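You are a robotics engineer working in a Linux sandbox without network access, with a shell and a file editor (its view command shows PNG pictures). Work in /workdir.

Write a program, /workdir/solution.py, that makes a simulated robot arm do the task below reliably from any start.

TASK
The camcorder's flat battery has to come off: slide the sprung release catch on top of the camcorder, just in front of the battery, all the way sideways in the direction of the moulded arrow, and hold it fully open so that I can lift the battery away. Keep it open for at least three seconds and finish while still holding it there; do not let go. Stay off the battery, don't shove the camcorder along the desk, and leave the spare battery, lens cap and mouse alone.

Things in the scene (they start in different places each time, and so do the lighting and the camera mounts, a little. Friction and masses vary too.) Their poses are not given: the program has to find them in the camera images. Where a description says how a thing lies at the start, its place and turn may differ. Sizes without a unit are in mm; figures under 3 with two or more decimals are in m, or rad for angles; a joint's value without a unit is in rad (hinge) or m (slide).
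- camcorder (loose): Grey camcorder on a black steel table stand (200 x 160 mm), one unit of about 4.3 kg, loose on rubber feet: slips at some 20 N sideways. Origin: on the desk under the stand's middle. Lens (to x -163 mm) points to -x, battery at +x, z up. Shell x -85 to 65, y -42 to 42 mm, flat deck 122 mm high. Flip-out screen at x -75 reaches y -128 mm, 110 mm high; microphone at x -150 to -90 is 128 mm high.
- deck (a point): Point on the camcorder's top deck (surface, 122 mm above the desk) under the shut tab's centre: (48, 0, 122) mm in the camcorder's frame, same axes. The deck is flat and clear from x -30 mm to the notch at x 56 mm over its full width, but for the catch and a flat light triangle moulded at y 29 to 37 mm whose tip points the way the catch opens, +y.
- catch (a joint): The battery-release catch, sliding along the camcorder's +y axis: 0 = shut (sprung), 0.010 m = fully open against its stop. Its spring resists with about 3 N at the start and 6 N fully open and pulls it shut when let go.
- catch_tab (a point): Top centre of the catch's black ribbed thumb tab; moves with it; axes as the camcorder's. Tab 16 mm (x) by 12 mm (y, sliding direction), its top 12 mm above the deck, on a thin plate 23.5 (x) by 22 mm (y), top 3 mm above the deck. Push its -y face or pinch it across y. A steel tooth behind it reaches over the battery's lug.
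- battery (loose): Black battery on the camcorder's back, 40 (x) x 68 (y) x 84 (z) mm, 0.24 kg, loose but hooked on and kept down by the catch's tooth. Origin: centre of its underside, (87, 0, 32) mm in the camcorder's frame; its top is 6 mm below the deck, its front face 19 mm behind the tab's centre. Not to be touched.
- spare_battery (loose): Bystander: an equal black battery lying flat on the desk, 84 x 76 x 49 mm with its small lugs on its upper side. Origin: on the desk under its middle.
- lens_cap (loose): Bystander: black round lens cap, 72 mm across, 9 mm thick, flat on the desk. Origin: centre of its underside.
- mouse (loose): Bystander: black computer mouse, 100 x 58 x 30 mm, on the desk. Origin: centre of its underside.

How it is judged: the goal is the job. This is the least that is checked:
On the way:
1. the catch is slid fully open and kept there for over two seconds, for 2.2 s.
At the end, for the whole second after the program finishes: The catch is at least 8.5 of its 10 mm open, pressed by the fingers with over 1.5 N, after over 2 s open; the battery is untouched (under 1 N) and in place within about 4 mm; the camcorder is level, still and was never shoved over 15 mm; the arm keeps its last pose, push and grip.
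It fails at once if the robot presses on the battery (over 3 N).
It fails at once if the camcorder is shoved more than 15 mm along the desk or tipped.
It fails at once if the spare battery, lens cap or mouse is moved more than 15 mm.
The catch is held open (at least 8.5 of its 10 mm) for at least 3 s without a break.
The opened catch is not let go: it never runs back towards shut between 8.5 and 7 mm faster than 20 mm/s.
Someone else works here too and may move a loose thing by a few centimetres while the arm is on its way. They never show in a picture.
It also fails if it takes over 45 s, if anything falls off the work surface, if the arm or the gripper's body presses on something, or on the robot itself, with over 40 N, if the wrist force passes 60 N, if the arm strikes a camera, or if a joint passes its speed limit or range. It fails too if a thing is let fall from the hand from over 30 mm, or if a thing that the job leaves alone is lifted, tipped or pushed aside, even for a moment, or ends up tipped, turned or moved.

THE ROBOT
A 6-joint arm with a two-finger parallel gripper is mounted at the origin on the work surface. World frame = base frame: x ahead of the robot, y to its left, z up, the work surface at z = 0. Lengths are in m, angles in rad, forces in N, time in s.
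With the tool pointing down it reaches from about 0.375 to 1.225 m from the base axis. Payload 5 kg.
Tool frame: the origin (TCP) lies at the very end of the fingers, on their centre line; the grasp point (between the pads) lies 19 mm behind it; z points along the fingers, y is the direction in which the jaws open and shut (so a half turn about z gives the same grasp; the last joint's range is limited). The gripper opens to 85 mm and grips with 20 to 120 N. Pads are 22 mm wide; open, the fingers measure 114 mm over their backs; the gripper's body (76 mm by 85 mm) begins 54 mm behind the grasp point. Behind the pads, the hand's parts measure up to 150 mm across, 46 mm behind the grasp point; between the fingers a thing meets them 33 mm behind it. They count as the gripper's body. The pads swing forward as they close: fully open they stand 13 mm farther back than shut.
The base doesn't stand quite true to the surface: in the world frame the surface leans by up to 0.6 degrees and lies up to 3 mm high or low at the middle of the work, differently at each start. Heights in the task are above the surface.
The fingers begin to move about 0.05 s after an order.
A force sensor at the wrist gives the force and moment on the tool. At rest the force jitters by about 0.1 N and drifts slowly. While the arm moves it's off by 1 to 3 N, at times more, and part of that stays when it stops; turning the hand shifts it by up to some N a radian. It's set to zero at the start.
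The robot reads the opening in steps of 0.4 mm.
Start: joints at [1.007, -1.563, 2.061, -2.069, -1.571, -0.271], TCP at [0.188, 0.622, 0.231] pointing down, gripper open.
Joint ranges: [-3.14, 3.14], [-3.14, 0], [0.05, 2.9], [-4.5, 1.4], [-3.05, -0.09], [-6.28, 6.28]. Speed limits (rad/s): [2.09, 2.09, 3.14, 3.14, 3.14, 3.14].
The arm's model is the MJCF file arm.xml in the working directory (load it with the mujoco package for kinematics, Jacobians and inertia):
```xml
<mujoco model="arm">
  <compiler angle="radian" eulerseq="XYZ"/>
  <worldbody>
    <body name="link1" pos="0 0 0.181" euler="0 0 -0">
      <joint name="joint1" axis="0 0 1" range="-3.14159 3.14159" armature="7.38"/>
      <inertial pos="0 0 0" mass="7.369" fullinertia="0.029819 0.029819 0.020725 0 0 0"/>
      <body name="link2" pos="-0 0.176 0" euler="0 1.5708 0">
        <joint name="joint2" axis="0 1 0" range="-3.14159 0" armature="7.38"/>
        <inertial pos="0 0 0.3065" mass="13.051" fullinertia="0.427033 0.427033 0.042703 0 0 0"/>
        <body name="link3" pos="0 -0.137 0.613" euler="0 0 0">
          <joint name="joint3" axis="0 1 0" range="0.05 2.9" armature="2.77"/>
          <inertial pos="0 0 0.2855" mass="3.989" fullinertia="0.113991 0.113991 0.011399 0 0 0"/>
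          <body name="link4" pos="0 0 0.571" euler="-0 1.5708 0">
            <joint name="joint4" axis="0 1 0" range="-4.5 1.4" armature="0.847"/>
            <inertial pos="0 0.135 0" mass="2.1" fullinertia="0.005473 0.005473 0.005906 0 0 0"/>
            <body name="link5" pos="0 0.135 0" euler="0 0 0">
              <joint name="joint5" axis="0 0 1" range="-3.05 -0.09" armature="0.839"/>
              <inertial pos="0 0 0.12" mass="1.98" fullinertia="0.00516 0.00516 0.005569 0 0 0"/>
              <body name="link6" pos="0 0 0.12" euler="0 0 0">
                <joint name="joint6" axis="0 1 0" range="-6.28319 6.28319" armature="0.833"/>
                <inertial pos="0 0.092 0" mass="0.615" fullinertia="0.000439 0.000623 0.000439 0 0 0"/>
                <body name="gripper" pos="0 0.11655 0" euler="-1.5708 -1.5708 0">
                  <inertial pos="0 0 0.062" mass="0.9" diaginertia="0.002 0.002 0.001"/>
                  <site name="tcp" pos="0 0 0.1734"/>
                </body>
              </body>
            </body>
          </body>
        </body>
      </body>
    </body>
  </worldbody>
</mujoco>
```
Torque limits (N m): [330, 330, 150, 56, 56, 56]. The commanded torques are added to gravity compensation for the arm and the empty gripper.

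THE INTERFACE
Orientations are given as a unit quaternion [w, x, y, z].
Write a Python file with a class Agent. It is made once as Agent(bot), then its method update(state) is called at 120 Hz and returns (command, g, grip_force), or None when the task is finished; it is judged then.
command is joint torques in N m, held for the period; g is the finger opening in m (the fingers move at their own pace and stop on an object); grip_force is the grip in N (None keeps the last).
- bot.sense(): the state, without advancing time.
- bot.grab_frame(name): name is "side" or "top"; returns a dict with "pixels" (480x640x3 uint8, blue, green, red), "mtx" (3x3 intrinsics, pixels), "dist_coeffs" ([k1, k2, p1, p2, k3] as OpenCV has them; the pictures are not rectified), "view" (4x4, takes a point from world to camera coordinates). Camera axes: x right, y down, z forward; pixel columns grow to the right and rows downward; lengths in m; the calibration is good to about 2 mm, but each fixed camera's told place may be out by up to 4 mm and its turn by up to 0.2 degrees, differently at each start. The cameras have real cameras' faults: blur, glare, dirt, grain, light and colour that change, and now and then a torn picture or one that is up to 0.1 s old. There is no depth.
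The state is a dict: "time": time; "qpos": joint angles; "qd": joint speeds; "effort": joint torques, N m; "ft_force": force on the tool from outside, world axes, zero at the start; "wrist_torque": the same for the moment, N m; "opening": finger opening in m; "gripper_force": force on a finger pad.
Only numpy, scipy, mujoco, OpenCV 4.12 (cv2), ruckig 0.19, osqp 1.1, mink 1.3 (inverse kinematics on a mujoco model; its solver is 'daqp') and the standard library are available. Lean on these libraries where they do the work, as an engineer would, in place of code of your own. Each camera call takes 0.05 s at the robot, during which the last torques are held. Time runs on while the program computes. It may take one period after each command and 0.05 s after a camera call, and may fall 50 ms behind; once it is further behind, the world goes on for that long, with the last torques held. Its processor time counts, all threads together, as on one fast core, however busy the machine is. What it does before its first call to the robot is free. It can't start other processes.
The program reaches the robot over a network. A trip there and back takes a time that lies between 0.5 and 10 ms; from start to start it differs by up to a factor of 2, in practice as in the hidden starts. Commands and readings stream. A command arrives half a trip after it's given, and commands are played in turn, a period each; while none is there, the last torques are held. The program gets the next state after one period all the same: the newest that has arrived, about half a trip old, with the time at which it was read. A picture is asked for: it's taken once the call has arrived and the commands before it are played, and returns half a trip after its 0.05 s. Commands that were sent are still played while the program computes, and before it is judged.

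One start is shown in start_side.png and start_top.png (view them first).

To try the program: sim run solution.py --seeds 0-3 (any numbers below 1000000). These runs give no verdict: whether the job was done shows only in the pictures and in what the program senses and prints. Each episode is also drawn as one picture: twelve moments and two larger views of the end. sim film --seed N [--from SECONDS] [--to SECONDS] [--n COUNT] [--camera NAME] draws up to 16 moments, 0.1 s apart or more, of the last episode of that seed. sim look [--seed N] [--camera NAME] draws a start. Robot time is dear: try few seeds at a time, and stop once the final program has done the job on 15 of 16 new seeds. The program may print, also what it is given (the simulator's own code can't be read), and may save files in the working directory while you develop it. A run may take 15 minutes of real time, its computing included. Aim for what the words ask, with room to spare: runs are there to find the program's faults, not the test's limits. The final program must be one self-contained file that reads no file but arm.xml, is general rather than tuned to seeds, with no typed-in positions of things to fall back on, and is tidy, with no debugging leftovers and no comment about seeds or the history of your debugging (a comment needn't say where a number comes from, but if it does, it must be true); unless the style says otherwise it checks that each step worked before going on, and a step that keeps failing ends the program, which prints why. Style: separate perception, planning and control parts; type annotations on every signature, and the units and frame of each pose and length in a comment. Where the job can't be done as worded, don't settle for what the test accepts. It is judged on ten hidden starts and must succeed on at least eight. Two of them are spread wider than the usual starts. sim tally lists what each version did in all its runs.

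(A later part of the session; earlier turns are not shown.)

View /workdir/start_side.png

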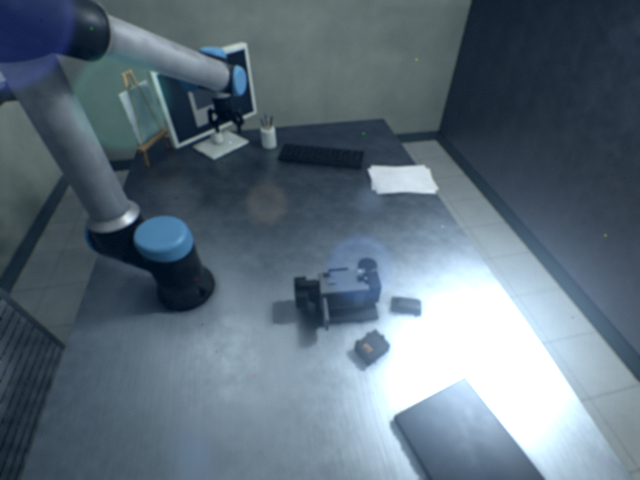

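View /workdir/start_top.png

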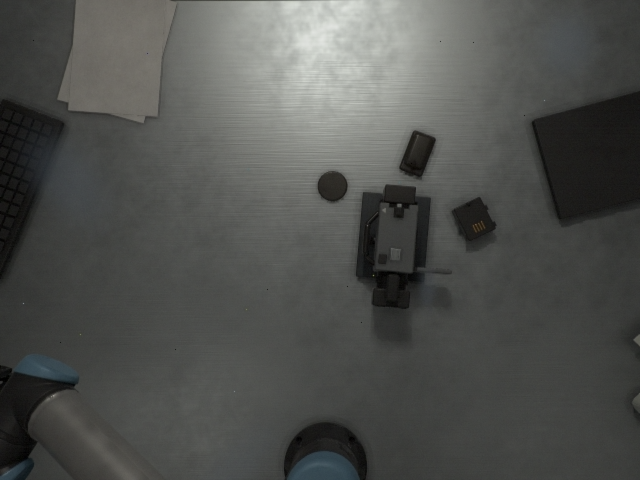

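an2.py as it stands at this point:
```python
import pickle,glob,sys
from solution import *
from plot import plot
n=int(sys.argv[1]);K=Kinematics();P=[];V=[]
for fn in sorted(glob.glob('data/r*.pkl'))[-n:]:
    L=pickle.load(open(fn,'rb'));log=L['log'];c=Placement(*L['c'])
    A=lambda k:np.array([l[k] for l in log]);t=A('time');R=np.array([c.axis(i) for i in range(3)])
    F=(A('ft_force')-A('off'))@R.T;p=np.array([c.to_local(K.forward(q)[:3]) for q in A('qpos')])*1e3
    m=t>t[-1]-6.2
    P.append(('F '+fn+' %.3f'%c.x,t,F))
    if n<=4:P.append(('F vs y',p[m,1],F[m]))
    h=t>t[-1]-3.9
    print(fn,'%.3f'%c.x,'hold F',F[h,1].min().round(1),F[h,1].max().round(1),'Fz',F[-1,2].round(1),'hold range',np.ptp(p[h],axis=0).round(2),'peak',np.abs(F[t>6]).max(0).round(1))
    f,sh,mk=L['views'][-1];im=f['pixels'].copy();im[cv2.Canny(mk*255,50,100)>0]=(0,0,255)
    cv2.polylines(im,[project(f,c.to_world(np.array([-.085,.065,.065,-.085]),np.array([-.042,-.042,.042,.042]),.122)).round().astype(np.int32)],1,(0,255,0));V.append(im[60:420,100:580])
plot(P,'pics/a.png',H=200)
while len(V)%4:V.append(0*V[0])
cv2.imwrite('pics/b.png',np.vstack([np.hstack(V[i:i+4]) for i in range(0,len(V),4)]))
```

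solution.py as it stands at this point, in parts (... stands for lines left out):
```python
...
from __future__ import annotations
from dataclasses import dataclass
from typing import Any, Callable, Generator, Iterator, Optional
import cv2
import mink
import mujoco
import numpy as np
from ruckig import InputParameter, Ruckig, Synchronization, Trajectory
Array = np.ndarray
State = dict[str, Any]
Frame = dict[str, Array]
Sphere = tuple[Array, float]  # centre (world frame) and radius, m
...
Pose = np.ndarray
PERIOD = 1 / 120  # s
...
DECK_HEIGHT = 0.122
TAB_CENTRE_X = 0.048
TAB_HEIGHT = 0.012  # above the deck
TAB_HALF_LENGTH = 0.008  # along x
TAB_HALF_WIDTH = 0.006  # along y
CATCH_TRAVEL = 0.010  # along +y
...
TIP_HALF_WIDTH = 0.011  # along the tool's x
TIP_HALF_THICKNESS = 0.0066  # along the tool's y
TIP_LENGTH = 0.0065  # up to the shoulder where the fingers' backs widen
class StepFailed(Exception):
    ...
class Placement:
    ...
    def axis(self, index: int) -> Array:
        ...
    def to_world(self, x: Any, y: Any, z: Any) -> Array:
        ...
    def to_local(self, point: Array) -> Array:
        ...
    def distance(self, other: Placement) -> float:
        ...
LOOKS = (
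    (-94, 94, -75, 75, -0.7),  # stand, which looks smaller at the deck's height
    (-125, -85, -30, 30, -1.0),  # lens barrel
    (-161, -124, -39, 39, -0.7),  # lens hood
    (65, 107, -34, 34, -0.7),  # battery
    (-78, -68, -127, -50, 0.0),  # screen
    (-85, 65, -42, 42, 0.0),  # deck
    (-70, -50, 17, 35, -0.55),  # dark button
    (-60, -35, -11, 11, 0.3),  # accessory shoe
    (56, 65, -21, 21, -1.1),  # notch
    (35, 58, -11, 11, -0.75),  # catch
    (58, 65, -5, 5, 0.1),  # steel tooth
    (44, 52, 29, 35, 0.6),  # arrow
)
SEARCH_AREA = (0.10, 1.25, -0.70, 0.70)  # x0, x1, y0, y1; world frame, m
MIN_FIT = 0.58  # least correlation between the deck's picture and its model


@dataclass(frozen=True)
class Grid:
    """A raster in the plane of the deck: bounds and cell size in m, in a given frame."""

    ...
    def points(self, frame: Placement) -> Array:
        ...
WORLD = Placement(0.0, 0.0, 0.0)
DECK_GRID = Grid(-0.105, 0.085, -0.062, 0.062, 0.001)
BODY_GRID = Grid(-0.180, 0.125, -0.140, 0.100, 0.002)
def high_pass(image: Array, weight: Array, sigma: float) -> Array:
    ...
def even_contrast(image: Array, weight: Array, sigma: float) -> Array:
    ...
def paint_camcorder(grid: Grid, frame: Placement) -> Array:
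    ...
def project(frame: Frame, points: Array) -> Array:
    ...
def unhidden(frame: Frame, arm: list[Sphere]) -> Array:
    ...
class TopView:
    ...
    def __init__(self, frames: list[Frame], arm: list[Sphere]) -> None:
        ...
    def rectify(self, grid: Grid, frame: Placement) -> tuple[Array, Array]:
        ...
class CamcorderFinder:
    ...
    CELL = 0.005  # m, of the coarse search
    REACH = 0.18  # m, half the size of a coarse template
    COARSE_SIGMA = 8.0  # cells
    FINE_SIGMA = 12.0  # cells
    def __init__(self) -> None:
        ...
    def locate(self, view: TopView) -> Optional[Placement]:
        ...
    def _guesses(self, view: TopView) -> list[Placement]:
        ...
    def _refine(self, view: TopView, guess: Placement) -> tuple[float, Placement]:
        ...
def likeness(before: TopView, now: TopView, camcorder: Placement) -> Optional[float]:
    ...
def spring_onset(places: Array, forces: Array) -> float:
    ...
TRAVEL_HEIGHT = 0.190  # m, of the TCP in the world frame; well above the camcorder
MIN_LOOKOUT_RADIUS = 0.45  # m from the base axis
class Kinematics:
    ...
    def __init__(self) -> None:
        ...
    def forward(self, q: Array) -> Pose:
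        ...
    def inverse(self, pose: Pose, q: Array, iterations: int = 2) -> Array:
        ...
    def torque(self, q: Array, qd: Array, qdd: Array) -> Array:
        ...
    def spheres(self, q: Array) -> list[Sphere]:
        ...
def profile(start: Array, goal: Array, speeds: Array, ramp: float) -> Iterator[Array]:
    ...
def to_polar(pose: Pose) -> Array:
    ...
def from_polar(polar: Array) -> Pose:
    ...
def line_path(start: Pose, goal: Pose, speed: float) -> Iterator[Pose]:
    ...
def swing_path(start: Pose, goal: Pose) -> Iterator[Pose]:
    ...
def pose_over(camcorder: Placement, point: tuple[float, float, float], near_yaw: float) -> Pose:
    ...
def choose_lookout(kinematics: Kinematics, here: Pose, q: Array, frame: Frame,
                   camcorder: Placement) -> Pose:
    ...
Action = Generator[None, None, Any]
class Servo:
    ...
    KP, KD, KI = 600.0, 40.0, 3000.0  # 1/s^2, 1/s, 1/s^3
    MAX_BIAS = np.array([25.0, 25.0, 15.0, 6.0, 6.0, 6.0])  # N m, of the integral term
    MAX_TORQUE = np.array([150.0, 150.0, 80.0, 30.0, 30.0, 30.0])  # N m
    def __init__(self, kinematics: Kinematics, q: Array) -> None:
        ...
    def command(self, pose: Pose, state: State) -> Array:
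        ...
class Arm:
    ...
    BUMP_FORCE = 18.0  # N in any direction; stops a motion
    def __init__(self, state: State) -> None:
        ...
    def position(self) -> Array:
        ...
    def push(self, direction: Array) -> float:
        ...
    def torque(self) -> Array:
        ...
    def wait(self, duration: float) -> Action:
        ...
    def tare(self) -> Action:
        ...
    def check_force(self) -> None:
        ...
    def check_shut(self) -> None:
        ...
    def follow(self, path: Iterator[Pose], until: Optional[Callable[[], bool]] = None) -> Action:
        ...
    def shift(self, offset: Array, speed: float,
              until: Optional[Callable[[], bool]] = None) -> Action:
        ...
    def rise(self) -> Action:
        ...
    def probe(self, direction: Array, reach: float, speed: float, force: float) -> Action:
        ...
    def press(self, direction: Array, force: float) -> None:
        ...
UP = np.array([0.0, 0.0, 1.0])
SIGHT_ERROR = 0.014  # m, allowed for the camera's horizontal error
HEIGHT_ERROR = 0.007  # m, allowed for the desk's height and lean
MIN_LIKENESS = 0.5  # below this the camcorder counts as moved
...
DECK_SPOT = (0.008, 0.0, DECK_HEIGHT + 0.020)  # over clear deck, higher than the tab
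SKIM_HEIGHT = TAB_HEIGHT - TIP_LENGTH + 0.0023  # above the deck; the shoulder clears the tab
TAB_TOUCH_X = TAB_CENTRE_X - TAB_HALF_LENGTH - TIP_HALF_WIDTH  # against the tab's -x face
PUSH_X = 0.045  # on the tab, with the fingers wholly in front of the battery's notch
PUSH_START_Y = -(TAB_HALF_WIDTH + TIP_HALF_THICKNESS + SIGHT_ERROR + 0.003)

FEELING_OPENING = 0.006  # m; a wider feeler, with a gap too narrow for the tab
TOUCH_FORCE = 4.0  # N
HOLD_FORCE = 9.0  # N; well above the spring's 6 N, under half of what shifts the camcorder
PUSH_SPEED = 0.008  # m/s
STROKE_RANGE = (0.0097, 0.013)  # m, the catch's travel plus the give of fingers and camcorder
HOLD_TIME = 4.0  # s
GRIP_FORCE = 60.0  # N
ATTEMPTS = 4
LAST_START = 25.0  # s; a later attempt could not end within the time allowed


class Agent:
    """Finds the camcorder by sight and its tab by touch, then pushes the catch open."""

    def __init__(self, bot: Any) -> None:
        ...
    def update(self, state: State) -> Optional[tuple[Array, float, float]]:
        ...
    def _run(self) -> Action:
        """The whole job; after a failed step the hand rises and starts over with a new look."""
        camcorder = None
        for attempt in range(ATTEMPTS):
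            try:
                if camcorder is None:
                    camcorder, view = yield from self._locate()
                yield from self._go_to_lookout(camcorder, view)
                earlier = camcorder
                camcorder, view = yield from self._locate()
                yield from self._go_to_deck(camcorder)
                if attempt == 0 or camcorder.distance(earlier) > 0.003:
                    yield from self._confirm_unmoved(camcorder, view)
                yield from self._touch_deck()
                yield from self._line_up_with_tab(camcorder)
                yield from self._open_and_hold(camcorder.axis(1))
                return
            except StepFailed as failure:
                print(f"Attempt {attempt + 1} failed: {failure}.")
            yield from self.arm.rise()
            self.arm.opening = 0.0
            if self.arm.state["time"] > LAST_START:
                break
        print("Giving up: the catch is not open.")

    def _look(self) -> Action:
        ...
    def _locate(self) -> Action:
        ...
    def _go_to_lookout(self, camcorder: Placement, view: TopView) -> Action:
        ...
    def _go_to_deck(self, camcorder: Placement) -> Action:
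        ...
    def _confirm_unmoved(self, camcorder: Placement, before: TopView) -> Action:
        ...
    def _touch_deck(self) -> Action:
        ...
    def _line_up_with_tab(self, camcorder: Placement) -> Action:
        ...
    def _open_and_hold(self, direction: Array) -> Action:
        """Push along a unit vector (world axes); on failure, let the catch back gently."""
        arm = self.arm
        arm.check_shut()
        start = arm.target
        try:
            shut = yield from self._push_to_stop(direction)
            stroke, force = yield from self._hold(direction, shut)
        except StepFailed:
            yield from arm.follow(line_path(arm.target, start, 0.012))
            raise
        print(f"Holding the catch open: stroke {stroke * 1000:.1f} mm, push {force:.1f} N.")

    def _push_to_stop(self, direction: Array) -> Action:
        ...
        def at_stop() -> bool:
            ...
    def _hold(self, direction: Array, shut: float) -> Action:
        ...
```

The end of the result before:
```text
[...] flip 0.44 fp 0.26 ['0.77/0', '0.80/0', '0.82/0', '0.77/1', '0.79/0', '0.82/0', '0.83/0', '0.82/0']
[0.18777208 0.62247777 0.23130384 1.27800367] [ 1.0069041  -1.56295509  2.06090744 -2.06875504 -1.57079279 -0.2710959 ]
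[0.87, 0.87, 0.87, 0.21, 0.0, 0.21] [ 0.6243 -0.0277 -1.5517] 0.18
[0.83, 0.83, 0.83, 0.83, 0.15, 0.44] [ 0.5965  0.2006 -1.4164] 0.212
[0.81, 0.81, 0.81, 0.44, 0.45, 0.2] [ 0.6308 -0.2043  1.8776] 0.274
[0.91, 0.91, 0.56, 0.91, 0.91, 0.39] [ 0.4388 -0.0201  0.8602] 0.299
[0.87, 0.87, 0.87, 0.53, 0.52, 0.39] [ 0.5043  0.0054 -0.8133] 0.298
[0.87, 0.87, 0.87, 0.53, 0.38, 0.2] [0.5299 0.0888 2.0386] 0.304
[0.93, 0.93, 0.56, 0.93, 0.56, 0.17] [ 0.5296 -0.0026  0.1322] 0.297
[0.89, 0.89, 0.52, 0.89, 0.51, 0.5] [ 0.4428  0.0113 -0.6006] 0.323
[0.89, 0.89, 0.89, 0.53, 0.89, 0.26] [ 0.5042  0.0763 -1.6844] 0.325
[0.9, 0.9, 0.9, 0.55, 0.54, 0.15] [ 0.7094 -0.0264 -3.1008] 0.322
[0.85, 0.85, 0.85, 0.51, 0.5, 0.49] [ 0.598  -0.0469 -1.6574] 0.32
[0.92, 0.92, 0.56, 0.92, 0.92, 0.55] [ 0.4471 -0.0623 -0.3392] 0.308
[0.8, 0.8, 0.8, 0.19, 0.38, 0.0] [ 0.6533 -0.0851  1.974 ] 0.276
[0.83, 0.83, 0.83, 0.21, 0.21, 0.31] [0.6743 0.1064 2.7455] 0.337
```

```bash
cd /workdir; sed -i 's/^MIN_FIT = 0.58/MIN_FIT = 0.62/' solution.py
cat > inj.txt <<'E'

_n=[0];_l2=CamcorderFinder.locate
def _bad(s,v):
    r=_l2(s,v);_n[0]+=1
    if _n[0]<=2 and OFF: return Placement(*r.to_world(*OFF,0)[:2],r.yaw)
    return r
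CamcorderFinder.locate=_bad
_so2=spring_onset
def spring_onset(p,f):
    r=_so2(p,f)
    return r+.005 if not OFF and _n[0]<=2 else r
E
i=6; for o in "(0,.03)" "(.04,0)" "None"; do (cat solution.py wrap.txt; echo "OFF=$o"; cat inj.txt) > dev3.py; echo $o; sim run dev3.py --seeds $i | grep -v drawn; i=$((i+1)); done; python an2.py 3
```

View /workdir/pics/a.png

```text
(0,.03)
seed 6: ran (34.17 s, 0.75 s of it while the program computed)
  peaks (forces smoothed over 0.04 s; joint_speed as a share of its limit): {'wrist_N': 9.95, 'joint_speed': 0.45}
  printed:
    t 0.5 at 0.5297 -0.0026 7.5 fit 0.93
    t 3.8 at 0.5295 -0.0027 7.5 fit 0.92
    likeness 0.9664608240127563
    t 8.8 touch [  8.   30.  124.2]
    t 12.7 touch None
    Attempt 1 failed: the tab was not felt.
    t 15.2 at 0.5295 -0.0026 7.5 fit 0.92
    likeness 0.9861740469932556
    t 20.1 touch [  8.   -0.  124.1]
    t 22.9 touch [ 31.7   0.  131.8]
    onset y -10.2; preload 3.3 spring end 5.7
    Holding the catch open: stroke 10.6 mm, push 9.0 N.
1 run
(.04,0)
seed 7: ran (28.5 s, 0.57 s of it while the program computed)
  peaks (forces smoothed over 0.04 s; joint_speed as a share of its limit): {'wrist_N': 10.63, 'joint_speed': 0.46}
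  printed:
    t 0.5 at 0.4428 0.0113 -34.4 fit 0.89
    t 3.7 at 0.4428 0.0113 -34.4 fit 0.89
    likeness 0.9949361085891724
    t 7.4 touch [ 48.1   0.  135.3]
    Attempt 1 failed: the deck was not felt at its height.
    t 9.7 at 0.4428 0.0113 -34.4 fit 0.89
    likeness 0.9940453767776489
    t 14.8 touch [  8.    0.  123.4]
    t 17.3 touch [ 28.5  -0.  131. ]
    onset y -10.7; preload 2.8 spring end 5.3
    Holding the catch open: stroke 10.6 mm, push 9.0 N.
1 run
None
seed 8: ran (41.62 s, 0.61 s of it while the program computed)
  peaks (forces smoothed over 0.04 s; joint_speed as a share of its limit): {'wrist_N': 10.3, 'joint_speed': 0.45}
  printed:
    t 0.5 at 0.5041 0.0762 -96.5 fit 0.89
    t 3.5 at 0.5044 0.0765 -96.6 fit 0.89
    likeness 0.9835680723190308
    t 8.8 touch [  8.    0.  121.6]
    t 11.3 touch [ 27.8  -0.  129.3]
    onset y -12.7; preload 3.5 spring end 5.9
    Attempt 1 failed: the catch is not at its stop (stroke 5.6 mm, push 9.3 N).
    t 23.3 at 0.5043 0.0764 -96.6 fit 0.89
    t 28.2 touch [  8.    0.  121.6]
    t 30.7 touch [ 27.8  -0.  129.3]
    onset y -12.7; preload 2.9 spring end 5.4
    Holding the catch open: stroke 10.6 mm, push 9.0 N.
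1 run
data/r1799223658525.pkl 0.530 hold F -10.1 -7.8 Fz 0.6 hold range [0.03 0.17 0.06] peak [ 4.2 10.1  8.4]
data/r1799223696423.pkl 0.443 hold F -10.2 -7.6 Fz 2.8 hold range [0.05 0.18 0.03] peak [ 4.2 10.2  7.5]
data/r1799223752462.pkl 0.504 hold F -10.0 -8.1 Fz -1.8 hold range [0.04 0.13 0.14] peak [ 4.3 10.   9.3]
```

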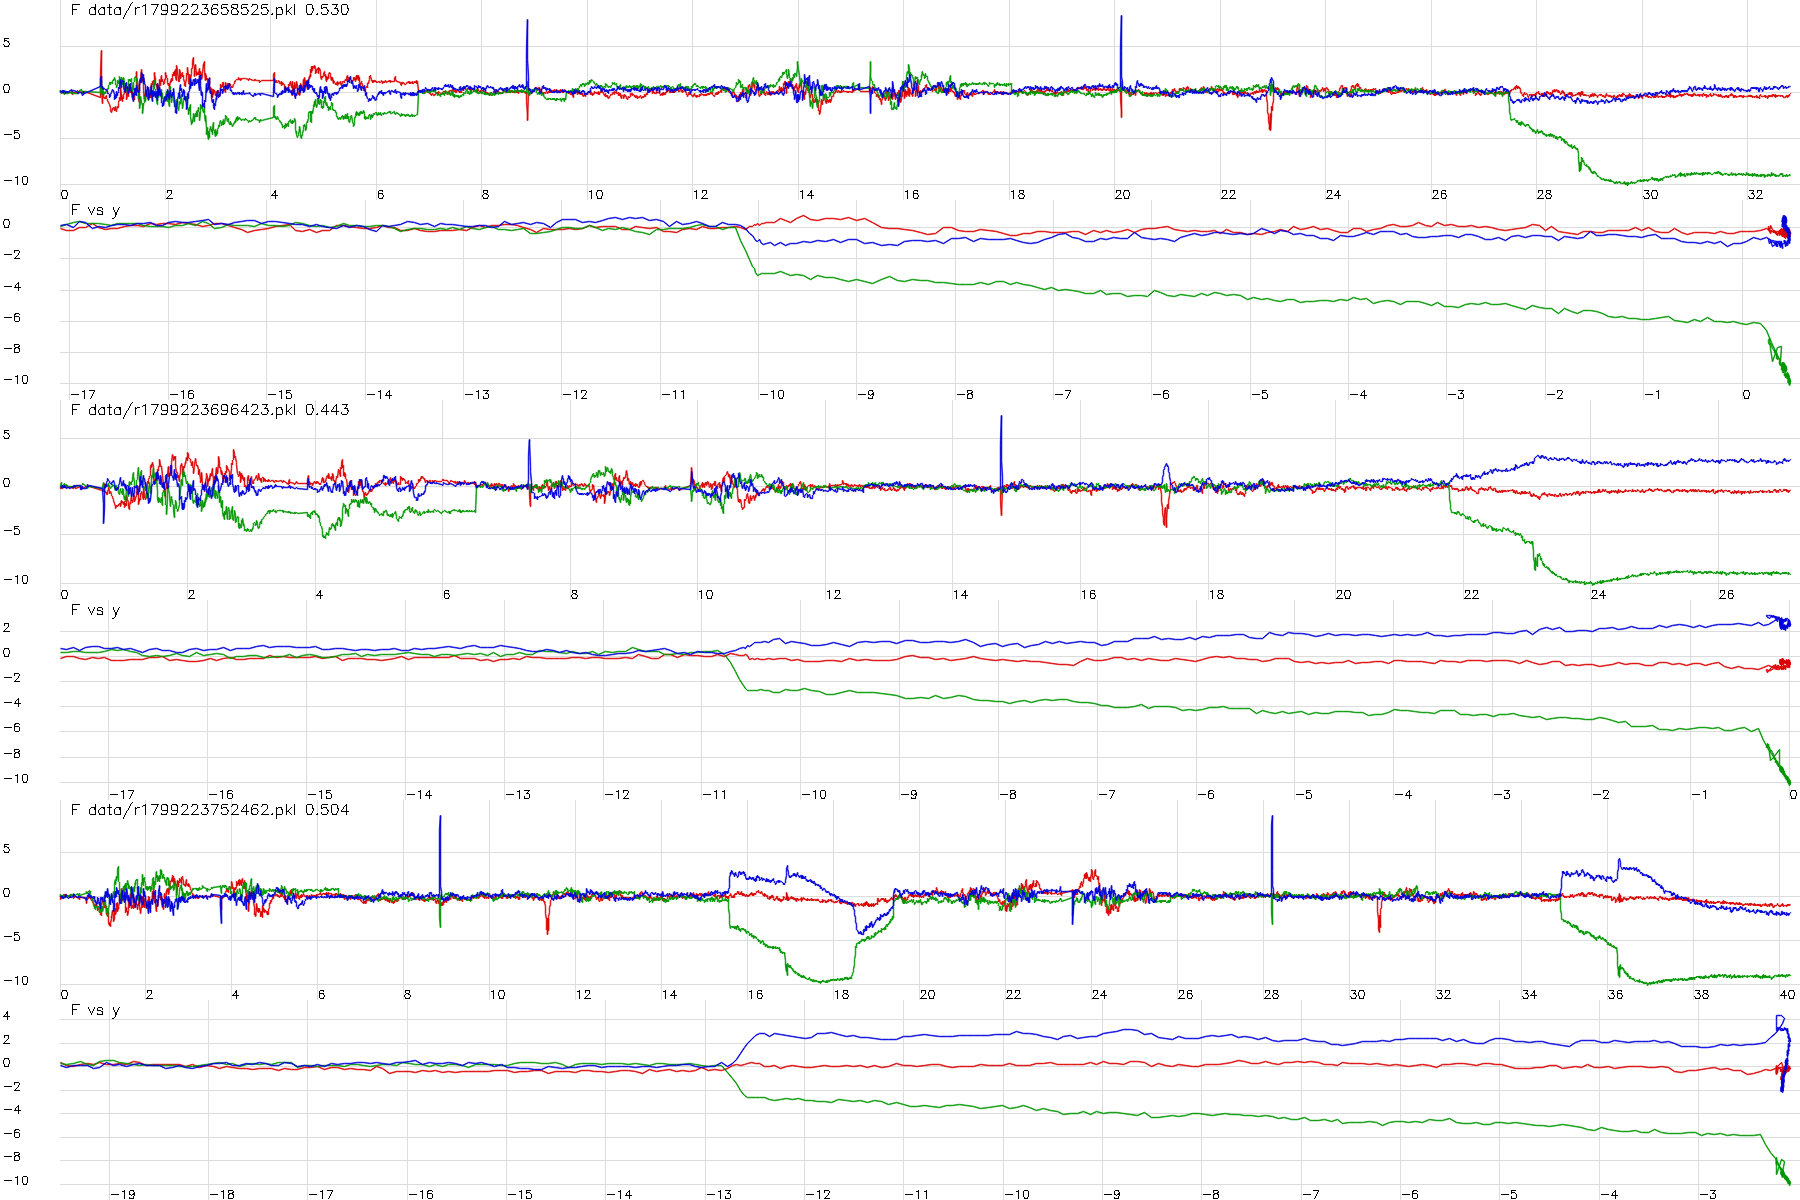

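```bash
cd /workdir; python - <<'E'
s=open('solution.py').read()
def R(a,b):
    global s
    assert s.count(a)==1,a
    s=s.replace(a,b)
R("LAST_START = 25.0","LAST_START = 24.0")
R("line_path(arm.target, start, 0.012)","line_path(arm.target, start, RELEASE_SPEED)")
R("PUSH_SPEED = 0.008  # m/s\n","PUSH_SPEED = 0.008  # m/s\nRELEASE_SPEED = 0.010  # m/s, after a failed push only\n")
R('''                yield from self._go_to_deck(camcorder)
                if attempt == 0 or camcorder.distance(earlier) > 0.003:
''','''                moved = camcorder.distance(earlier) > 0.003
                if moved:
                    print(f"The camcorder has moved {camcorder.distance(earlier) * 1000:.0f} mm.")
                yield from self._go_to_deck(camcorder)
                if attempt == 0 or moved:  # else a false alarm could repeat itself
''')
open('solution.py','w').write(s)
E
cat solution.py; awk 'length>100' solution.py
```

```text
"""Slide the camcorder's battery catch open with the shut fingertips and hold it there.

Units: m, rad, N and s, unless a name or a comment says mm.
Frames: "world" is the robot's base frame. "Camcorder" has its origin on the desk under the
stand's middle, +x towards the battery, +y the way the catch opens and z up.
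"""
from __future__ import annotations

from dataclasses import dataclass
from typing import Any, Callable, Generator, Iterator, Optional

import cv2
import mink
import mujoco
import numpy as np
from ruckig import InputParameter, Ruckig, Synchronization, Trajectory

Array = np.ndarray
State = dict[str, Any]
Frame = dict[str, Array]
Sphere = tuple[Array, float]  # centre (world frame) and radius, m
# A tool pose is (x, y, z, yaw): the TCP in the world frame (m), pointing straight down, with
# the tool's x axis at yaw (rad) from the world's.
Pose = np.ndarray

PERIOD = 1 / 120  # s

# Camcorder frame, m.
DECK_HEIGHT = 0.122
TAB_CENTRE_X = 0.048
TAB_HEIGHT = 0.012  # above the deck
TAB_HALF_LENGTH = 0.008  # along x
TAB_HALF_WIDTH = 0.006  # along y
CATCH_TRAVEL = 0.010  # along +y

# The shut fingertips, m.
TIP_HALF_WIDTH = 0.011  # along the tool's x
TIP_HALF_THICKNESS = 0.0066  # along the tool's y
TIP_LENGTH = 0.0065  # up to the shoulder where the fingers' backs widen


class StepFailed(Exception):
    """A step did not work; the message says why."""


@dataclass(frozen=True)
class Placement:
    """The camcorder frame in the world frame: origin x and y in m, yaw in rad."""

    x: float
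    y: float
    yaw: float

    def axis(self, index: int) -> Array:
        """The camcorder's x (0), y (1) or z (2) axis as a unit vector in the world frame."""
        c, s = np.cos(self.yaw), np.sin(self.yaw)
        return np.array([[c, s, 0.0], [-s, c, 0.0], [0.0, 0.0, 1.0]])[index]

    def to_world(self, x: Any, y: Any, z: Any) -> Array:
        """Camcorder coordinates (m; scalars or arrays) as world points, shape (..., 3), m."""
        c, s = np.cos(self.yaw), np.sin(self.yaw)
        return np.stack(np.broadcast_arrays(self.x + c * x - s * y, self.y + s * x + c * y, z), -1)

    def to_local(self, point: Array) -> Array:
        """A world point (m) in the camcorder frame, m."""
        return np.array([self.axis(i) @ (point - [self.x, self.y, 0.0]) for i in range(3)])

    def distance(self, other: Placement) -> float:
        """How far (m) the two ends of the deck lie apart, at most, in the two placements."""
        ends = np.array([-0.085, 0.065])
        gaps = self.to_world(ends, 0.0, 0.0) - other.to_world(ends, 0.0, 0.0)
        return float(np.linalg.norm(gaps, axis=1).max())


# ---------------------------------------------------------------------------- perception

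# The camcorder from above, painted in this order: x0, x1, y0, y1 (mm, camcorder frame) and
# log brightness relative to the desk.
LOOKS = (
    (-94, 94, -75, 75, -0.7),  # stand, which looks smaller at the deck's height
    (-125, -85, -30, 30, -1.0),  # lens barrel
    (-161, -124, -39, 39, -0.7),  # lens hood
    (65, 107, -34, 34, -0.7),  # battery
    (-78, -68, -127, -50, 0.0),  # screen
    (-85, 65, -42, 42, 0.0),  # deck
    (-70, -50, 17, 35, -0.55),  # dark button
    (-60, -35, -11, 11, 0.3),  # accessory shoe
    (56, 65, -21, 21, -1.1),  # notch
    (35, 58, -11, 11, -0.75),  # catch
    (58, 65, -5, 5, 0.1),  # steel tooth
    (44, 52, 29, 35, 0.6),  # arrow
)
SEARCH_AREA = (0.10, 1.25, -0.70, 0.70)  # x0, x1, y0, y1; world frame, m
MIN_FIT = 0.62  # least correlation between the deck's picture and its model


@dataclass(frozen=True)
class Grid:
    """A raster in the plane of the deck: bounds and cell size in m, in a given frame."""

    x0: float
    x1: float
    y0: float
    y1: float
    cell: float

    def points(self, frame: Placement) -> Array:
        """Cell centres in the world frame, shape (rows along y, columns along x, 3), m."""
        xs = np.arange(self.x0, self.x1 + self.cell / 2, self.cell)
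        ys = np.arange(self.y0, self.y1 + self.cell / 2, self.cell)
        return frame.to_world(*np.meshgrid(xs, ys), DECK_HEIGHT)


WORLD = Placement(0.0, 0.0, 0.0)
DECK_GRID = Grid(-0.105, 0.085, -0.062, 0.062, 0.001)
BODY_GRID = Grid(-0.180, 0.125, -0.140, 0.100, 0.002)


def high_pass(image: Array, weight: Array, sigma: float) -> Array:
    """The image less its local mean (sigma in cells), zero where the weight is zero."""
    mean = cv2.GaussianBlur(image * weight, (0, 0), sigma)
    return (image - mean / (cv2.GaussianBlur(weight, (0, 0), sigma) + 1e-6)) * weight


def even_contrast(image: Array, weight: Array, sigma: float) -> Array:
    """The high-passed image over its local contrast, so that glare and dirt count for less."""
    detail = high_pass(image, weight, sigma)
    return detail / (np.sqrt(cv2.GaussianBlur(detail**2, (0, 0), sigma)) + 0.05)


def paint_camcorder(grid: Grid, frame: Placement) -> Array:
    """The expected log brightness on a grid whose frame is given in the camcorder's."""
    points_mm = grid.points(frame) * 1000
    x, y, cell = points_mm[..., 0], points_mm[..., 1], grid.cell * 1000
    image = np.zeros(x.shape)
    for x0, x1, y0, y1, shade in LOOKS:
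        cover = np.clip(np.minimum(x - x0, x1 - x) / cell + 0.5, 0, 1)
        cover *= np.clip(np.minimum(y - y0, y1 - y) / cell + 0.5, 0, 1)
        image += cover * (shade - image)
    return image.astype(np.float32)


def project(frame: Frame, points: Array) -> Array:
    """World points (..., 3; m) as pixel positions (..., 2) in a camera frame."""
    camera = points @ frame["view"][:3, :3].T + frame["view"][:3, 3]
    x, y = camera[..., 0] / camera[..., 2], camera[..., 1] / camera[..., 2]
    k1, k2, p1, p2, k3 = frame["dist_coeffs"]
    r2 = x * x + y * y
    radial = 1 + r2 * (k1 + r2 * (k2 + r2 * k3))
    distorted = np.stack([x * radial + 2 * p1 * x * y + p2 * (r2 + 2 * x * x),
                          y * radial + 2 * p2 * x * y + p1 * (r2 + 2 * y * y)], -1)
    return distorted * np.diag(frame["mtx"])[:2] + frame["mtx"][:2, 2]


def unhidden(frame: Frame, arm: list[Sphere]) -> Array:
    """A picture-sized mask: 0 where the arm may be in the way, else 1."""
    mask = np.ones(frame["pixels"].shape[:2], np.float32)
    for centre, radius in arm:
        depth = frame["view"][2] @ np.append(centre, 1.0)
        column, row = np.rint(project(frame, centre))
        cv2.circle(mask, (int(column), int(row)), round(radius * frame["mtx"][0, 0] / depth), 0, -1)
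    return mask


class TopView:
    """The median of several top-camera pictures, which drops torn ones and damps grain."""

    def __init__(self, frames: list[Frame], arm: list[Sphere]) -> None:
        self.frame = frames[-1]
        greys = np.stack([cv2.cvtColor(f["pixels"], cv2.COLOR_BGR2GRAY) for f in frames])
        self.shade = np.log(np.sort(greys, axis=0)[len(frames) // 2].astype(np.float32) + 10)
        self.mask = unhidden(self.frame, arm)

    def rectify(self, grid: Grid, frame: Placement) -> tuple[Array, Array]:
        """Log brightness and visibility (0 or 1) on a grid laid out in the given frame."""
        pixels = project(self.frame, grid.points(frame)).astype(np.float32)
        shade = cv2.remap(self.shade, pixels, None, cv2.INTER_LINEAR,
                          borderMode=cv2.BORDER_REPLICATE)
        return shade, cv2.remap(self.mask, pixels, None, cv2.INTER_NEAREST)


class CamcorderFinder:
    """Finds the camcorder by matching a painted model to the rectified top view."""

    CELL = 0.005  # m, of the coarse search
    REACH = 0.18  # m, half the size of a coarse template
    COARSE_SIGMA = 8.0  # cells
    FINE_SIGMA = 12.0  # cells

    def __init__(self) -> None:
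        patch = Grid(-self.REACH, self.REACH, -self.REACH, self.REACH, self.CELL)
        self.templates = []
        for yaw in np.radians(np.arange(-180, 180, 6)):
            image = paint_camcorder(patch, Placement(0.0, 0.0, -yaw))
            detail = high_pass(image, np.ones_like(image), self.COARSE_SIGMA)
            self.templates.append((yaw, detail))
        deck = paint_camcorder(DECK_GRID, WORLD)
        self.deck = even_contrast(deck, np.ones_like(deck), self.FINE_SIGMA)

    def locate(self, view: TopView) -> Optional[Placement]:
        """The camcorder's placement, or None if nothing in view fits the model."""
        fit, placement = max((self._refine(view, guess) for guess in self._guesses(view)),
                             key=lambda result: result[0])
        return placement if fit >= MIN_FIT else None

    def _guesses(self, view: TopView) -> list[Placement]:
        """The best few distinct coarse matches over the whole work area."""
        area = Grid(*SEARCH_AREA, self.CELL)
        image = even_contrast(*view.rectify(area, WORLD), self.COARSE_SIGMA)
        matches = []
        for yaw, template in self.templates:
            scores = cv2.matchTemplate(image, template, cv2.TM_CCORR)
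            _, score, _, (column, row) = cv2.minMaxLoc(scores)
            matches.append((score, Placement(area.x0 + self.REACH + column * self.CELL,
                                             area.y0 + self.REACH + row * self.CELL, yaw)))
        guesses: list[Placement] = []
        for _, placement in sorted(matches, key=lambda match: -match[0]):
            if all(placement.distance(guess) > 0.012 for guess in guesses):
                guesses.append(placement)
        return guesses[:6]

    def _refine(self, view: TopView, guess: Placement) -> tuple[float, Placement]:
        """Align the deck's model with the picture; returns their correlation and the result."""
        origin = np.array([-DECK_GRID.x0, -DECK_GRID.y0]) / DECK_GRID.cell
        fit = 0.0
        for blur in (11, 5):
            shade, visible = view.rectify(DECK_GRID, guess)
            if visible.mean() < 0.7:
                return 0.0, guess
            mask = np.zeros(shade.shape, np.uint8)
            mask[10:-10, 10:-10] = visible[10:-10, 10:-10]
            try:
                fit, warp = cv2.findTransformECC(
                    self.deck, even_contrast(shade, visible, self.FINE_SIGMA),
                    np.eye(2, 3, dtype=np.float32), cv2.MOTION_EUCLIDEAN,
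                    (cv2.TERM_CRITERIA_COUNT | cv2.TERM_CRITERIA_EPS, 25, 1e-4), mask, blur)
            except cv2.error:
                return 0.0, guess
            shift = (warp @ np.append(origin, 1.0) - origin) * DECK_GRID.cell
            x, y, _ = guess.to_world(shift[0], shift[1], 0.0)
            guess = Placement(x, y, guess.yaw + float(np.arctan2(warp[1, 0], warp[0, 0])))
        return fit, guess


def likeness(before: TopView, now: TopView, camcorder: Placement) -> Optional[float]:
    """Correlation of the camcorder's detail in two views; None if too little of it shows."""
    (first, seen_first), (second, seen_second) = (
        view.rectify(BODY_GRID, camcorder) for view in (before, now))
    outline = (paint_camcorder(BODY_GRID, WORLD) != 0).astype(np.float32)
    if (seen_first * seen_second * outline).sum() < 0.05 * outline.sum():
        return None
    weight = seen_first * seen_second * cv2.dilate(outline, np.ones((9, 9)))
    a, b = (high_pass(cv2.GaussianBlur(shade, (0, 0), 1.0), weight, 3.0)
            for shade in (first, second))
    return float((a * b).sum() / (np.linalg.norm(a) * np.linalg.norm(b) + 1e-9))


def spring_onset(places: Array, forces: Array) -> float:
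    """Where (m) along a push the force (N) stepped up to the spring's preload.

    Looking for a step, not a level, makes this blind to the sensor's offset. The rise at the
    end of the push is left out.
    """
    window = 0.0008  # m
    candidates = places[(places > places[0] + window) & (places < places[-1] - 2 * window)]
    if not len(candidates):
        return float(places[-1])
    offsets = places - candidates[:, None]
    after = (offsets >= 0) & (offsets < window)
    before = (offsets <= 0) & (offsets > -window)
    steps = after @ forces / after.sum(axis=1) - before @ forces / before.sum(axis=1)
    return float(candidates[np.argmax(steps)] if steps.max() > 1.2 else places[-1])


# ------------------------------------------------------------------------------ planning

TRAVEL_HEIGHT = 0.190  # m, of the TCP in the world frame; well above the camcorder
MIN_LOOKOUT_RADIUS = 0.45  # m from the base axis


class Kinematics:
    """Forward and inverse kinematics and dynamics of the arm."""

    def __init__(self) -> None:
        self.model = mujoco.MjModel.from_xml_path("arm.xml")
        self.model.opt.gravity[:] = 0  # the robot compensates for gravity itself
        self.data = mujoco.MjData(self.model)
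        self.configuration = mink.Configuration(self.model)
        self.task = mink.FrameTask("tcp", "site", position_cost=1.0, orientation_cost=0.5)
        self.limits = [mink.ConfigurationLimit(self.model)]

    def forward(self, q: Array) -> Pose:
        """The tool pose at the joint angles q (rad)."""
        self.data.qpos[:] = q
        mujoco.mj_kinematics(self.model, self.data)
        tcp = self.data.site("tcp")
        return np.append(tcp.xpos, np.arctan2(tcp.xmat[3], tcp.xmat[0]))

    def inverse(self, pose: Pose, q: Array, iterations: int = 2) -> Array:
        """The joint angles (rad) near q that give the tool pose."""
        turn = mink.SO3(np.array([0.0, np.cos(pose[3] / 2), np.sin(pose[3] / 2), 0.0]))
        self.task.set_target(mink.SE3.from_rotation_and_translation(turn, pose[:3]))
        self.configuration.update(q)
        for _ in range(iterations):
            step = mink.solve_ik(self.configuration, [self.task], 1.0, "daqp", damping=1e-9,
                                 limits=self.limits)
            self.configuration.integrate_inplace(step, 1.0)
        return self.configuration.q

    def torque(self, q: Array, qd: Array, qdd: Array) -> Array:
        """Joint torques (N m) for the given motion, without gravity and friction."""
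        self.data.qpos[:], self.data.qvel[:], self.data.qacc[:] = q, qd, qdd
        mujoco.mj_inverse(self.model, self.data)
        return self.data.qfrc_inverse.copy()

    def spheres(self, q: Array) -> list[Sphere]:
        """Spheres that cover the arm and the hand at the joint angles q (rad)."""
        tcp = self.forward(q)[:3]
        at = {name: self.data.body(name).xpos.copy()
              for name in ("link2", "link3", "link4", "link5", "link6", "gripper")}
        across = self.data.body("link2").xmat.reshape(3, 3)[:, 1]
        jaws = self.data.site("tcp").xmat.reshape(3, 3)[:, 1]
        knuckles = tcp + 0.45 * (at["gripper"] - tcp)
        capsules = ((at["link2"], at["link3"] + 0.137 * across, 0.085),
                    (at["link3"], at["link4"], 0.060),
                    (at["link4"], at["link5"], 0.062),
                    (at["link5"], at["link6"], 0.062),
                    (at["link6"], tcp, 0.055),
                    (knuckles - 0.04 * jaws, knuckles + 0.04 * jaws, 0.040))
        return [(centre, radius) for start, end, radius in capsules
< truncated lines 331-390 >
...adius, bearing, *pose[2:]])),
                           q + np.eye(6)[0] * turn, iterations=8)
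    deck = project(frame, Grid(-0.115, 0.095, -0.075, 0.075, 0.015).points(camcorder))
    options = []
    for swing in -np.arange(0.12, 0.37, 0.03) / radius:
        mask = unhidden(frame, kinematics.spheres(q + np.eye(6)[0] * swing))
        seen = cv2.remap(mask, deck.astype(np.float32), None, cv2.INTER_NEAREST).mean()
        options.append((seen, swing))
        if seen == 1:
            break
    return from_polar(np.array([radius, bearing + max(options)[1], *pose[2:]]))


# ------------------------------------------------------------------------------- control

# Robot actions are generators: each yield lets one control period pass.
Action = Generator[None, None, Any]


class Servo:
    """Computed-torque PID control of the joints along a stream of tool poses."""

    KP, KD, KI = 600.0, 40.0, 3000.0  # 1/s^2, 1/s, 1/s^3
    MAX_BIAS = np.array([25.0, 25.0, 15.0, 6.0, 6.0, 6.0])  # N m, of the integral term
    MAX_TORQUE = np.array([150.0, 150.0, 80.0, 30.0, 30.0, 30.0])  # N m

    def __init__(self, kinematics: Kinematics, q: Array) -> None:
        self.kinematics = kinematics
        self.q = q.copy()  # reference, rad
        self.qd = np.zeros(6)  # reference, rad/s
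        self.bias = np.zeros(6)  # N m

    def command(self, pose: Pose, state: State) -> Array:
        """Joint torques (N m) for this period, given its tool pose."""
        q = self.kinematics.inverse(pose, self.q)
        qd = (q - self.q) / PERIOD
        qdd = (qd - self.qd) / PERIOD
        error, rate_error = self.q - state["qpos"], self.qd - state["qd"]
        self.q, self.qd = q, qd
        self.bias += self.kinematics.torque(q, np.zeros(6), self.KI * PERIOD * error)
        self.bias = np.clip(self.bias, -self.MAX_BIAS, self.MAX_BIAS)
        torque = self.kinematics.torque(q, qd, qdd + self.KP * error + self.KD * rate_error)
        return np.clip(torque + self.bias, -self.MAX_TORQUE, self.MAX_TORQUE)


class Arm:
    """Force-guarded motions of the arm; they work by changing the target tool pose."""

    BUMP_FORCE = 18.0  # N in any direction; stops a motion

    def __init__(self, state: State) -> None:
        self.kinematics = Kinematics()
        self.state = state
        self.target = self.kinematics.forward(state["qpos"])
        self.servo = Servo(self.kinematics, self.kinematics.inverse(self.target, state["qpos"]))
        self.opening = 0.0  # m, ordered
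        self.force_offset = np.zeros(3)  # N, world axes

    def position(self) -> Array:
        """The measured TCP in the world frame, m."""
        return self.kinematics.forward(self.state["qpos"])[:3]

    def push(self, direction: Array) -> float:
        """How hard (N) the tool pushes along a unit vector in the world frame."""
        return float((self.force_offset - self.state["ft_force"]) @ direction)

    def torque(self) -> Array:
        """Joint torques (N m) for this period."""
        return self.servo.command(self.target, self.state)

    def wait(self, duration: float) -> Action:
        """Keep still for a duration in s."""
        for _ in range(round(duration / PERIOD)):
            yield

    def tare(self) -> Action:
        """Settle, then zero the force reading."""
        yield from self.wait(0.15)
        readings = []
        for _ in self.wait(0.15):
            readings.append(self.state["ft_force"])
            yield
        self.force_offset = np.mean(readings, axis=0)

    def check_force(self) -> None:
        """Fail if the hand presses harder than any step calls for."""
        if np.linalg.norm(self.state["ft_force"] - self.force_offset) > self.BUMP_FORCE:
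            raise StepFailed("the hand met too much force")

    def check_shut(self) -> None:
        """Fail unless the fingers are shut."""
        if self.state["opening"] > 0.002:
            raise StepFailed("the fingers did not shut")

    def follow(self, path: Iterator[Pose], until: Optional[Callable[[], bool]] = None) -> Action:
        """Follow a path; returns whether the condition, if any, cut it short."""
        for self.target in path:
            yield
            self.check_force()
            if until is not None and until():
                return True
        return False

    def shift(self, offset: Array, speed: float,
              until: Optional[Callable[[], bool]] = None) -> Action:
        """Like follow, in a straight line by an offset (world axes, m) at a speed in m/s."""
        goal = self.target + np.append(offset, 0.0)
        return (yield from self.follow(line_path(self.target, goal, speed), until))

    def rise(self) -> Action:
        """Lift the hand straight up to the travelling height, whatever force is on it."""
        goal = self.target.copy()
        goal[2] = max(goal[2], TRAVEL_HEIGHT)
        for self.target in line_path(self.target, goal, 0.12):
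            yield

    def probe(self, direction: Array, reach: float, speed: float, force: float) -> Action:
        """Feel along a unit vector (world axes) for up to reach (m), until force (N) is met.

        Returns the TCP at contact (world frame, m), or None if there was none.
        """
        yield from self.tare()
        touched = yield from self.shift(reach * direction, speed,
                                        lambda: self.push(direction) > force)
        return self.position() if touched else None

    def press(self, direction: Array, force: float) -> None:
        """One period of regulating the push along a unit vector (world axes) to force (N)."""
        self.check_force()
        speed = np.clip(0.0003 * (force - self.push(direction)), -0.002, 0.002)  # m/s
        self.target = self.target + np.append(speed * PERIOD * direction, 0.0)


# ---------------------------------------------------------------------------------- task

UP = np.array([0.0, 0.0, 1.0])
SIGHT_ERROR = 0.014  # m, allowed for the camera's horizontal error
HEIGHT_ERROR = 0.007  # m, allowed for the desk's height and lean
MIN_LIKENESS = 0.5  # below this the camcorder counts as moved

# TCP places in the camcorder frame, m.
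DECK_SPOT = (0.008, 0.0, DECK_HEIGHT + 0.020)  # over clear deck, higher than the tab
SKIM_HEIGHT = TAB_HEIGHT - TIP_LENGTH + 0.0023  # above the deck; the shoulder clears the tab
TAB_TOUCH_X = TAB_CENTRE_X - TAB_HALF_LENGTH - TIP_HALF_WIDTH  # against the tab's -x face
PUSH_X = 0.045  # on the tab, with the fingers wholly in front of the battery's notch
PUSH_START_Y = -(TAB_HALF_WIDTH + TIP_HALF_THICKNESS + SIGHT_ERROR + 0.003)

FEELING_OPENING = 0.006  # m; a wider feeler, with a gap too narrow for the tab
TOUCH_FORCE = 4.0  # N
HOLD_FORCE = 9.0  # N; well above the spring's 6 N, under half of what shifts the camcorder
PUSH_SPEED = 0.008  # m/s
RELEASE_SPEED = 0.010  # m/s, after a failed push only
STROKE_RANGE = (0.0097, 0.013)  # m, the catch's travel plus the give of fingers and camcorder
HOLD_TIME = 4.0  # s
GRIP_FORCE = 60.0  # N
ATTEMPTS = 4
LAST_START = 24.0  # s; a later attempt could not end within the time allowed


class Agent:
    """Finds the camcorder by sight and its tab by touch, then pushes the catch open."""

    def __init__(self, bot: Any) -> None:
        cv2.setNumThreads(1)
        self.finder = CamcorderFinder()
        self.bot = bot
        self.arm = Arm(bot.sense())
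        self.job = self._run()

    def update(self, state: State) -> Optional[tuple[Array, float, float]]:
        """One control period: joint torques (N m), finger opening (m) and grip (N)."""
        self.arm.state = state
        try:
            next(self.job)
        except StopIteration:
            return None
        return self.arm.torque(), self.arm.opening, GRIP_FORCE

    def _run(self) -> Action:
        """The whole job; after a failed step the hand rises and starts over with a new look."""
        camcorder = None
        for attempt in range(ATTEMPTS):
            try:
                if camcorder is None:
                    camcorder, view = yield from self._locate()
                yield from self._go_to_lookout(camcorder, view)
                earlier = camcorder
                camcorder, view = yield from self._locate()
                moved = camcorder.distance(earlier) > 0.003
                if moved:
                    print(f"The camcorder has moved {camcorder.distance(earlier) * 1000:.0f} mm.")
                yield from self._go_to_deck(camcorder)
                if attempt == 0 or moved:  # else a false alarm could repeat itself
                    yield from self._confirm_unmoved(camcorder, view)
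                yield from self._touch_deck()
                yield from self._line_up_with_tab(camcorder)
                yield from self._open_and_hold(camcorder.axis(1))
                return
            except StepFailed as failure:
                print(f"Attempt {attempt + 1} failed: {failure}.")
            yield from self.arm.rise()
            self.arm.opening = 0.0
            if self.arm.state["time"] > LAST_START:
                break
        print("Giving up: the catch is not open.")

    def _look(self) -> Action:
        """Returns a TopView, taken at rest."""
        yield from self.arm.wait(0.15)
        frames = []
        for _ in range(3):
            frames.append(self.bot.grab_frame("top"))
            yield from self.arm.wait(0.05)
        return TopView(frames, self.arm.kinematics.spheres(self.arm.state["qpos"]))

    def _locate(self) -> Action:
        """Returns the camcorder's Placement and the TopView it was found in."""
        for _ in range(3):
            view = yield from self._look()
            camcorder = self.finder.locate(view)
            if camcorder is not None:
                return camcorder, view
        raise StepFailed("the camcorder is not to be seen in the top camera")

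    def _go_to_lookout(self, camcorder: Placement, view: TopView) -> Action:
        """Stop close by for a second look, as someone may move the camcorder meanwhile."""
        arm = self.arm
        lookout = choose_lookout(arm.kinematics, arm.target, arm.servo.q, view.frame, camcorder)
        yield from arm.wait(0.1)
        yield from arm.follow(swing_path(arm.target, lookout))

    def _go_to_deck(self, camcorder: Placement) -> Action:
        """Bring the shut fingers to just above the clear part of the deck."""
        arm = self.arm
        arm.check_shut()
        spot = pose_over(camcorder, DECK_SPOT, arm.target[3])
        above = np.array([spot[0], spot[1], TRAVEL_HEIGHT, spot[3]])
        yield from arm.wait(0.1)
        yield from arm.follow(swing_path(arm.target, above))
        yield from arm.follow(line_path(arm.target, spot, 0.1))

    def _confirm_unmoved(self, camcorder: Placement, before: TopView) -> Action:
        """Check on what the arm leaves in sight; if that is too little, the touches decide."""
        score = likeness(before, (yield from self._look()), camcorder)
        if score is not None and score < MIN_LIKENESS:
            raise StepFailed("the camcorder seems to have been moved")

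    def _touch_deck(self) -> Action:
        """Feel the deck's height and leave the fingertips at the skimming height."""
        arm = self.arm
        reach = arm.target[2] - DECK_HEIGHT + HEIGHT_ERROR
        contact = yield from arm.probe(-UP, reach, 0.009, TOUCH_FORCE)
        if contact is None or abs(contact[2] - DECK_HEIGHT) > HEIGHT_ERROR:
            raise StepFailed("the deck was not felt at its height")
        yield from arm.shift((contact[2] + SKIM_HEIGHT - arm.target[2]) * UP, 0.03)

    def _line_up_with_tab(self, camcorder: Placement) -> Action:
        """Feel the tab's -x face, then go round the tab to stand off its -y face."""
        arm, along, across = self.arm, camcorder.axis(0), camcorder.axis(1)
        back_off = 0.005  # m
        reach = TAB_TOUCH_X - DECK_SPOT[0] + SIGHT_ERROR
        arm.opening = FEELING_OPENING
        contact = yield from arm.probe(along, reach, 0.012, TOUCH_FORCE)
        if contact is None:
            raise StepFailed("the tab was not felt")
        yield from arm.shift(((contact - arm.target[:3]) @ along - back_off) * along, 0.03)
        arm.opening = 0.0
        if abs(camcorder.to_local(contact)[0] - TAB_TOUCH_X) > SIGHT_ERROR:
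            raise StepFailed("something was felt where the tab should not be")
        yield from arm.shift((PUSH_START_Y - DECK_SPOT[1]) * across, 0.06)
        yield from arm.shift((PUSH_X - TAB_TOUCH_X + back_off) * along, 0.05)

    def _open_and_hold(self, direction: Array) -> Action:
        """Push along a unit vector (world axes); on failure, let the catch back gently."""
        arm = self.arm
        arm.check_shut()
        start = arm.target
        try:
            shut = yield from self._push_to_stop(direction)
            stroke, force = yield from self._hold(direction, shut)
        except StepFailed:
            yield from arm.follow(line_path(arm.target, start, RELEASE_SPEED))
            raise
        print(f"Holding the catch open: stroke {stroke * 1000:.1f} mm, push {force:.1f} N.")

    def _push_to_stop(self, direction: Array) -> Action:
        """Slide the catch to its stop; returns the TCP's place (m) along the push when shut."""
        arm = self.arm
        places: list[float] = []
        forces: list[float] = []

        def at_stop() -> bool:
            places.append(arm.position() @ direction)
            forces.append(arm.push(direction))
            loaded = np.count_nonzero(np.array(forces) > TOUCH_FORCE) * PUSH_SPEED * PERIOD
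            return forces[-1] > HOLD_FORCE - 0.5 or loaded > STROKE_RANGE[1]

        yield from arm.tare()
        reach = 2 * SIGHT_ERROR + CATCH_TRAVEL + 0.006
        if not (yield from arm.shift(reach * direction, PUSH_SPEED, at_stop)):
            raise StepFailed("the catch's stop was not felt")
        return spring_onset(np.array(places), np.array(forces))

    def _hold(self, direction: Array, shut: float) -> Action:
        """Lean on the stop until the catch has been fully open for HOLD_TIME without a break.

        Returns the stroke (m) from the place where the catch was shut, and the push (N).
        """
        arm = self.arm
        last_not_open = began = arm.state["time"]
        force = arm.push(direction)
        while True:
            arm.press(direction, HOLD_FORCE)
            yield
            now = arm.state["time"]
            force += 0.1 * (arm.push(direction) - force)
            stroke = arm.position() @ direction - shut
            if stroke < STROKE_RANGE[0] or force < 0.7 * HOLD_FORCE:
                last_not_open = now
            if stroke > STROKE_RANGE[1] or last_not_open > began + 1.5:
                raise StepFailed(f"the catch is not at its stop (stroke {stroke * 1000:.1f} mm, "
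                                 f"push {force:.1f} N)")
            if now - last_not_open >= HOLD_TIME:
                return stroke, force
```

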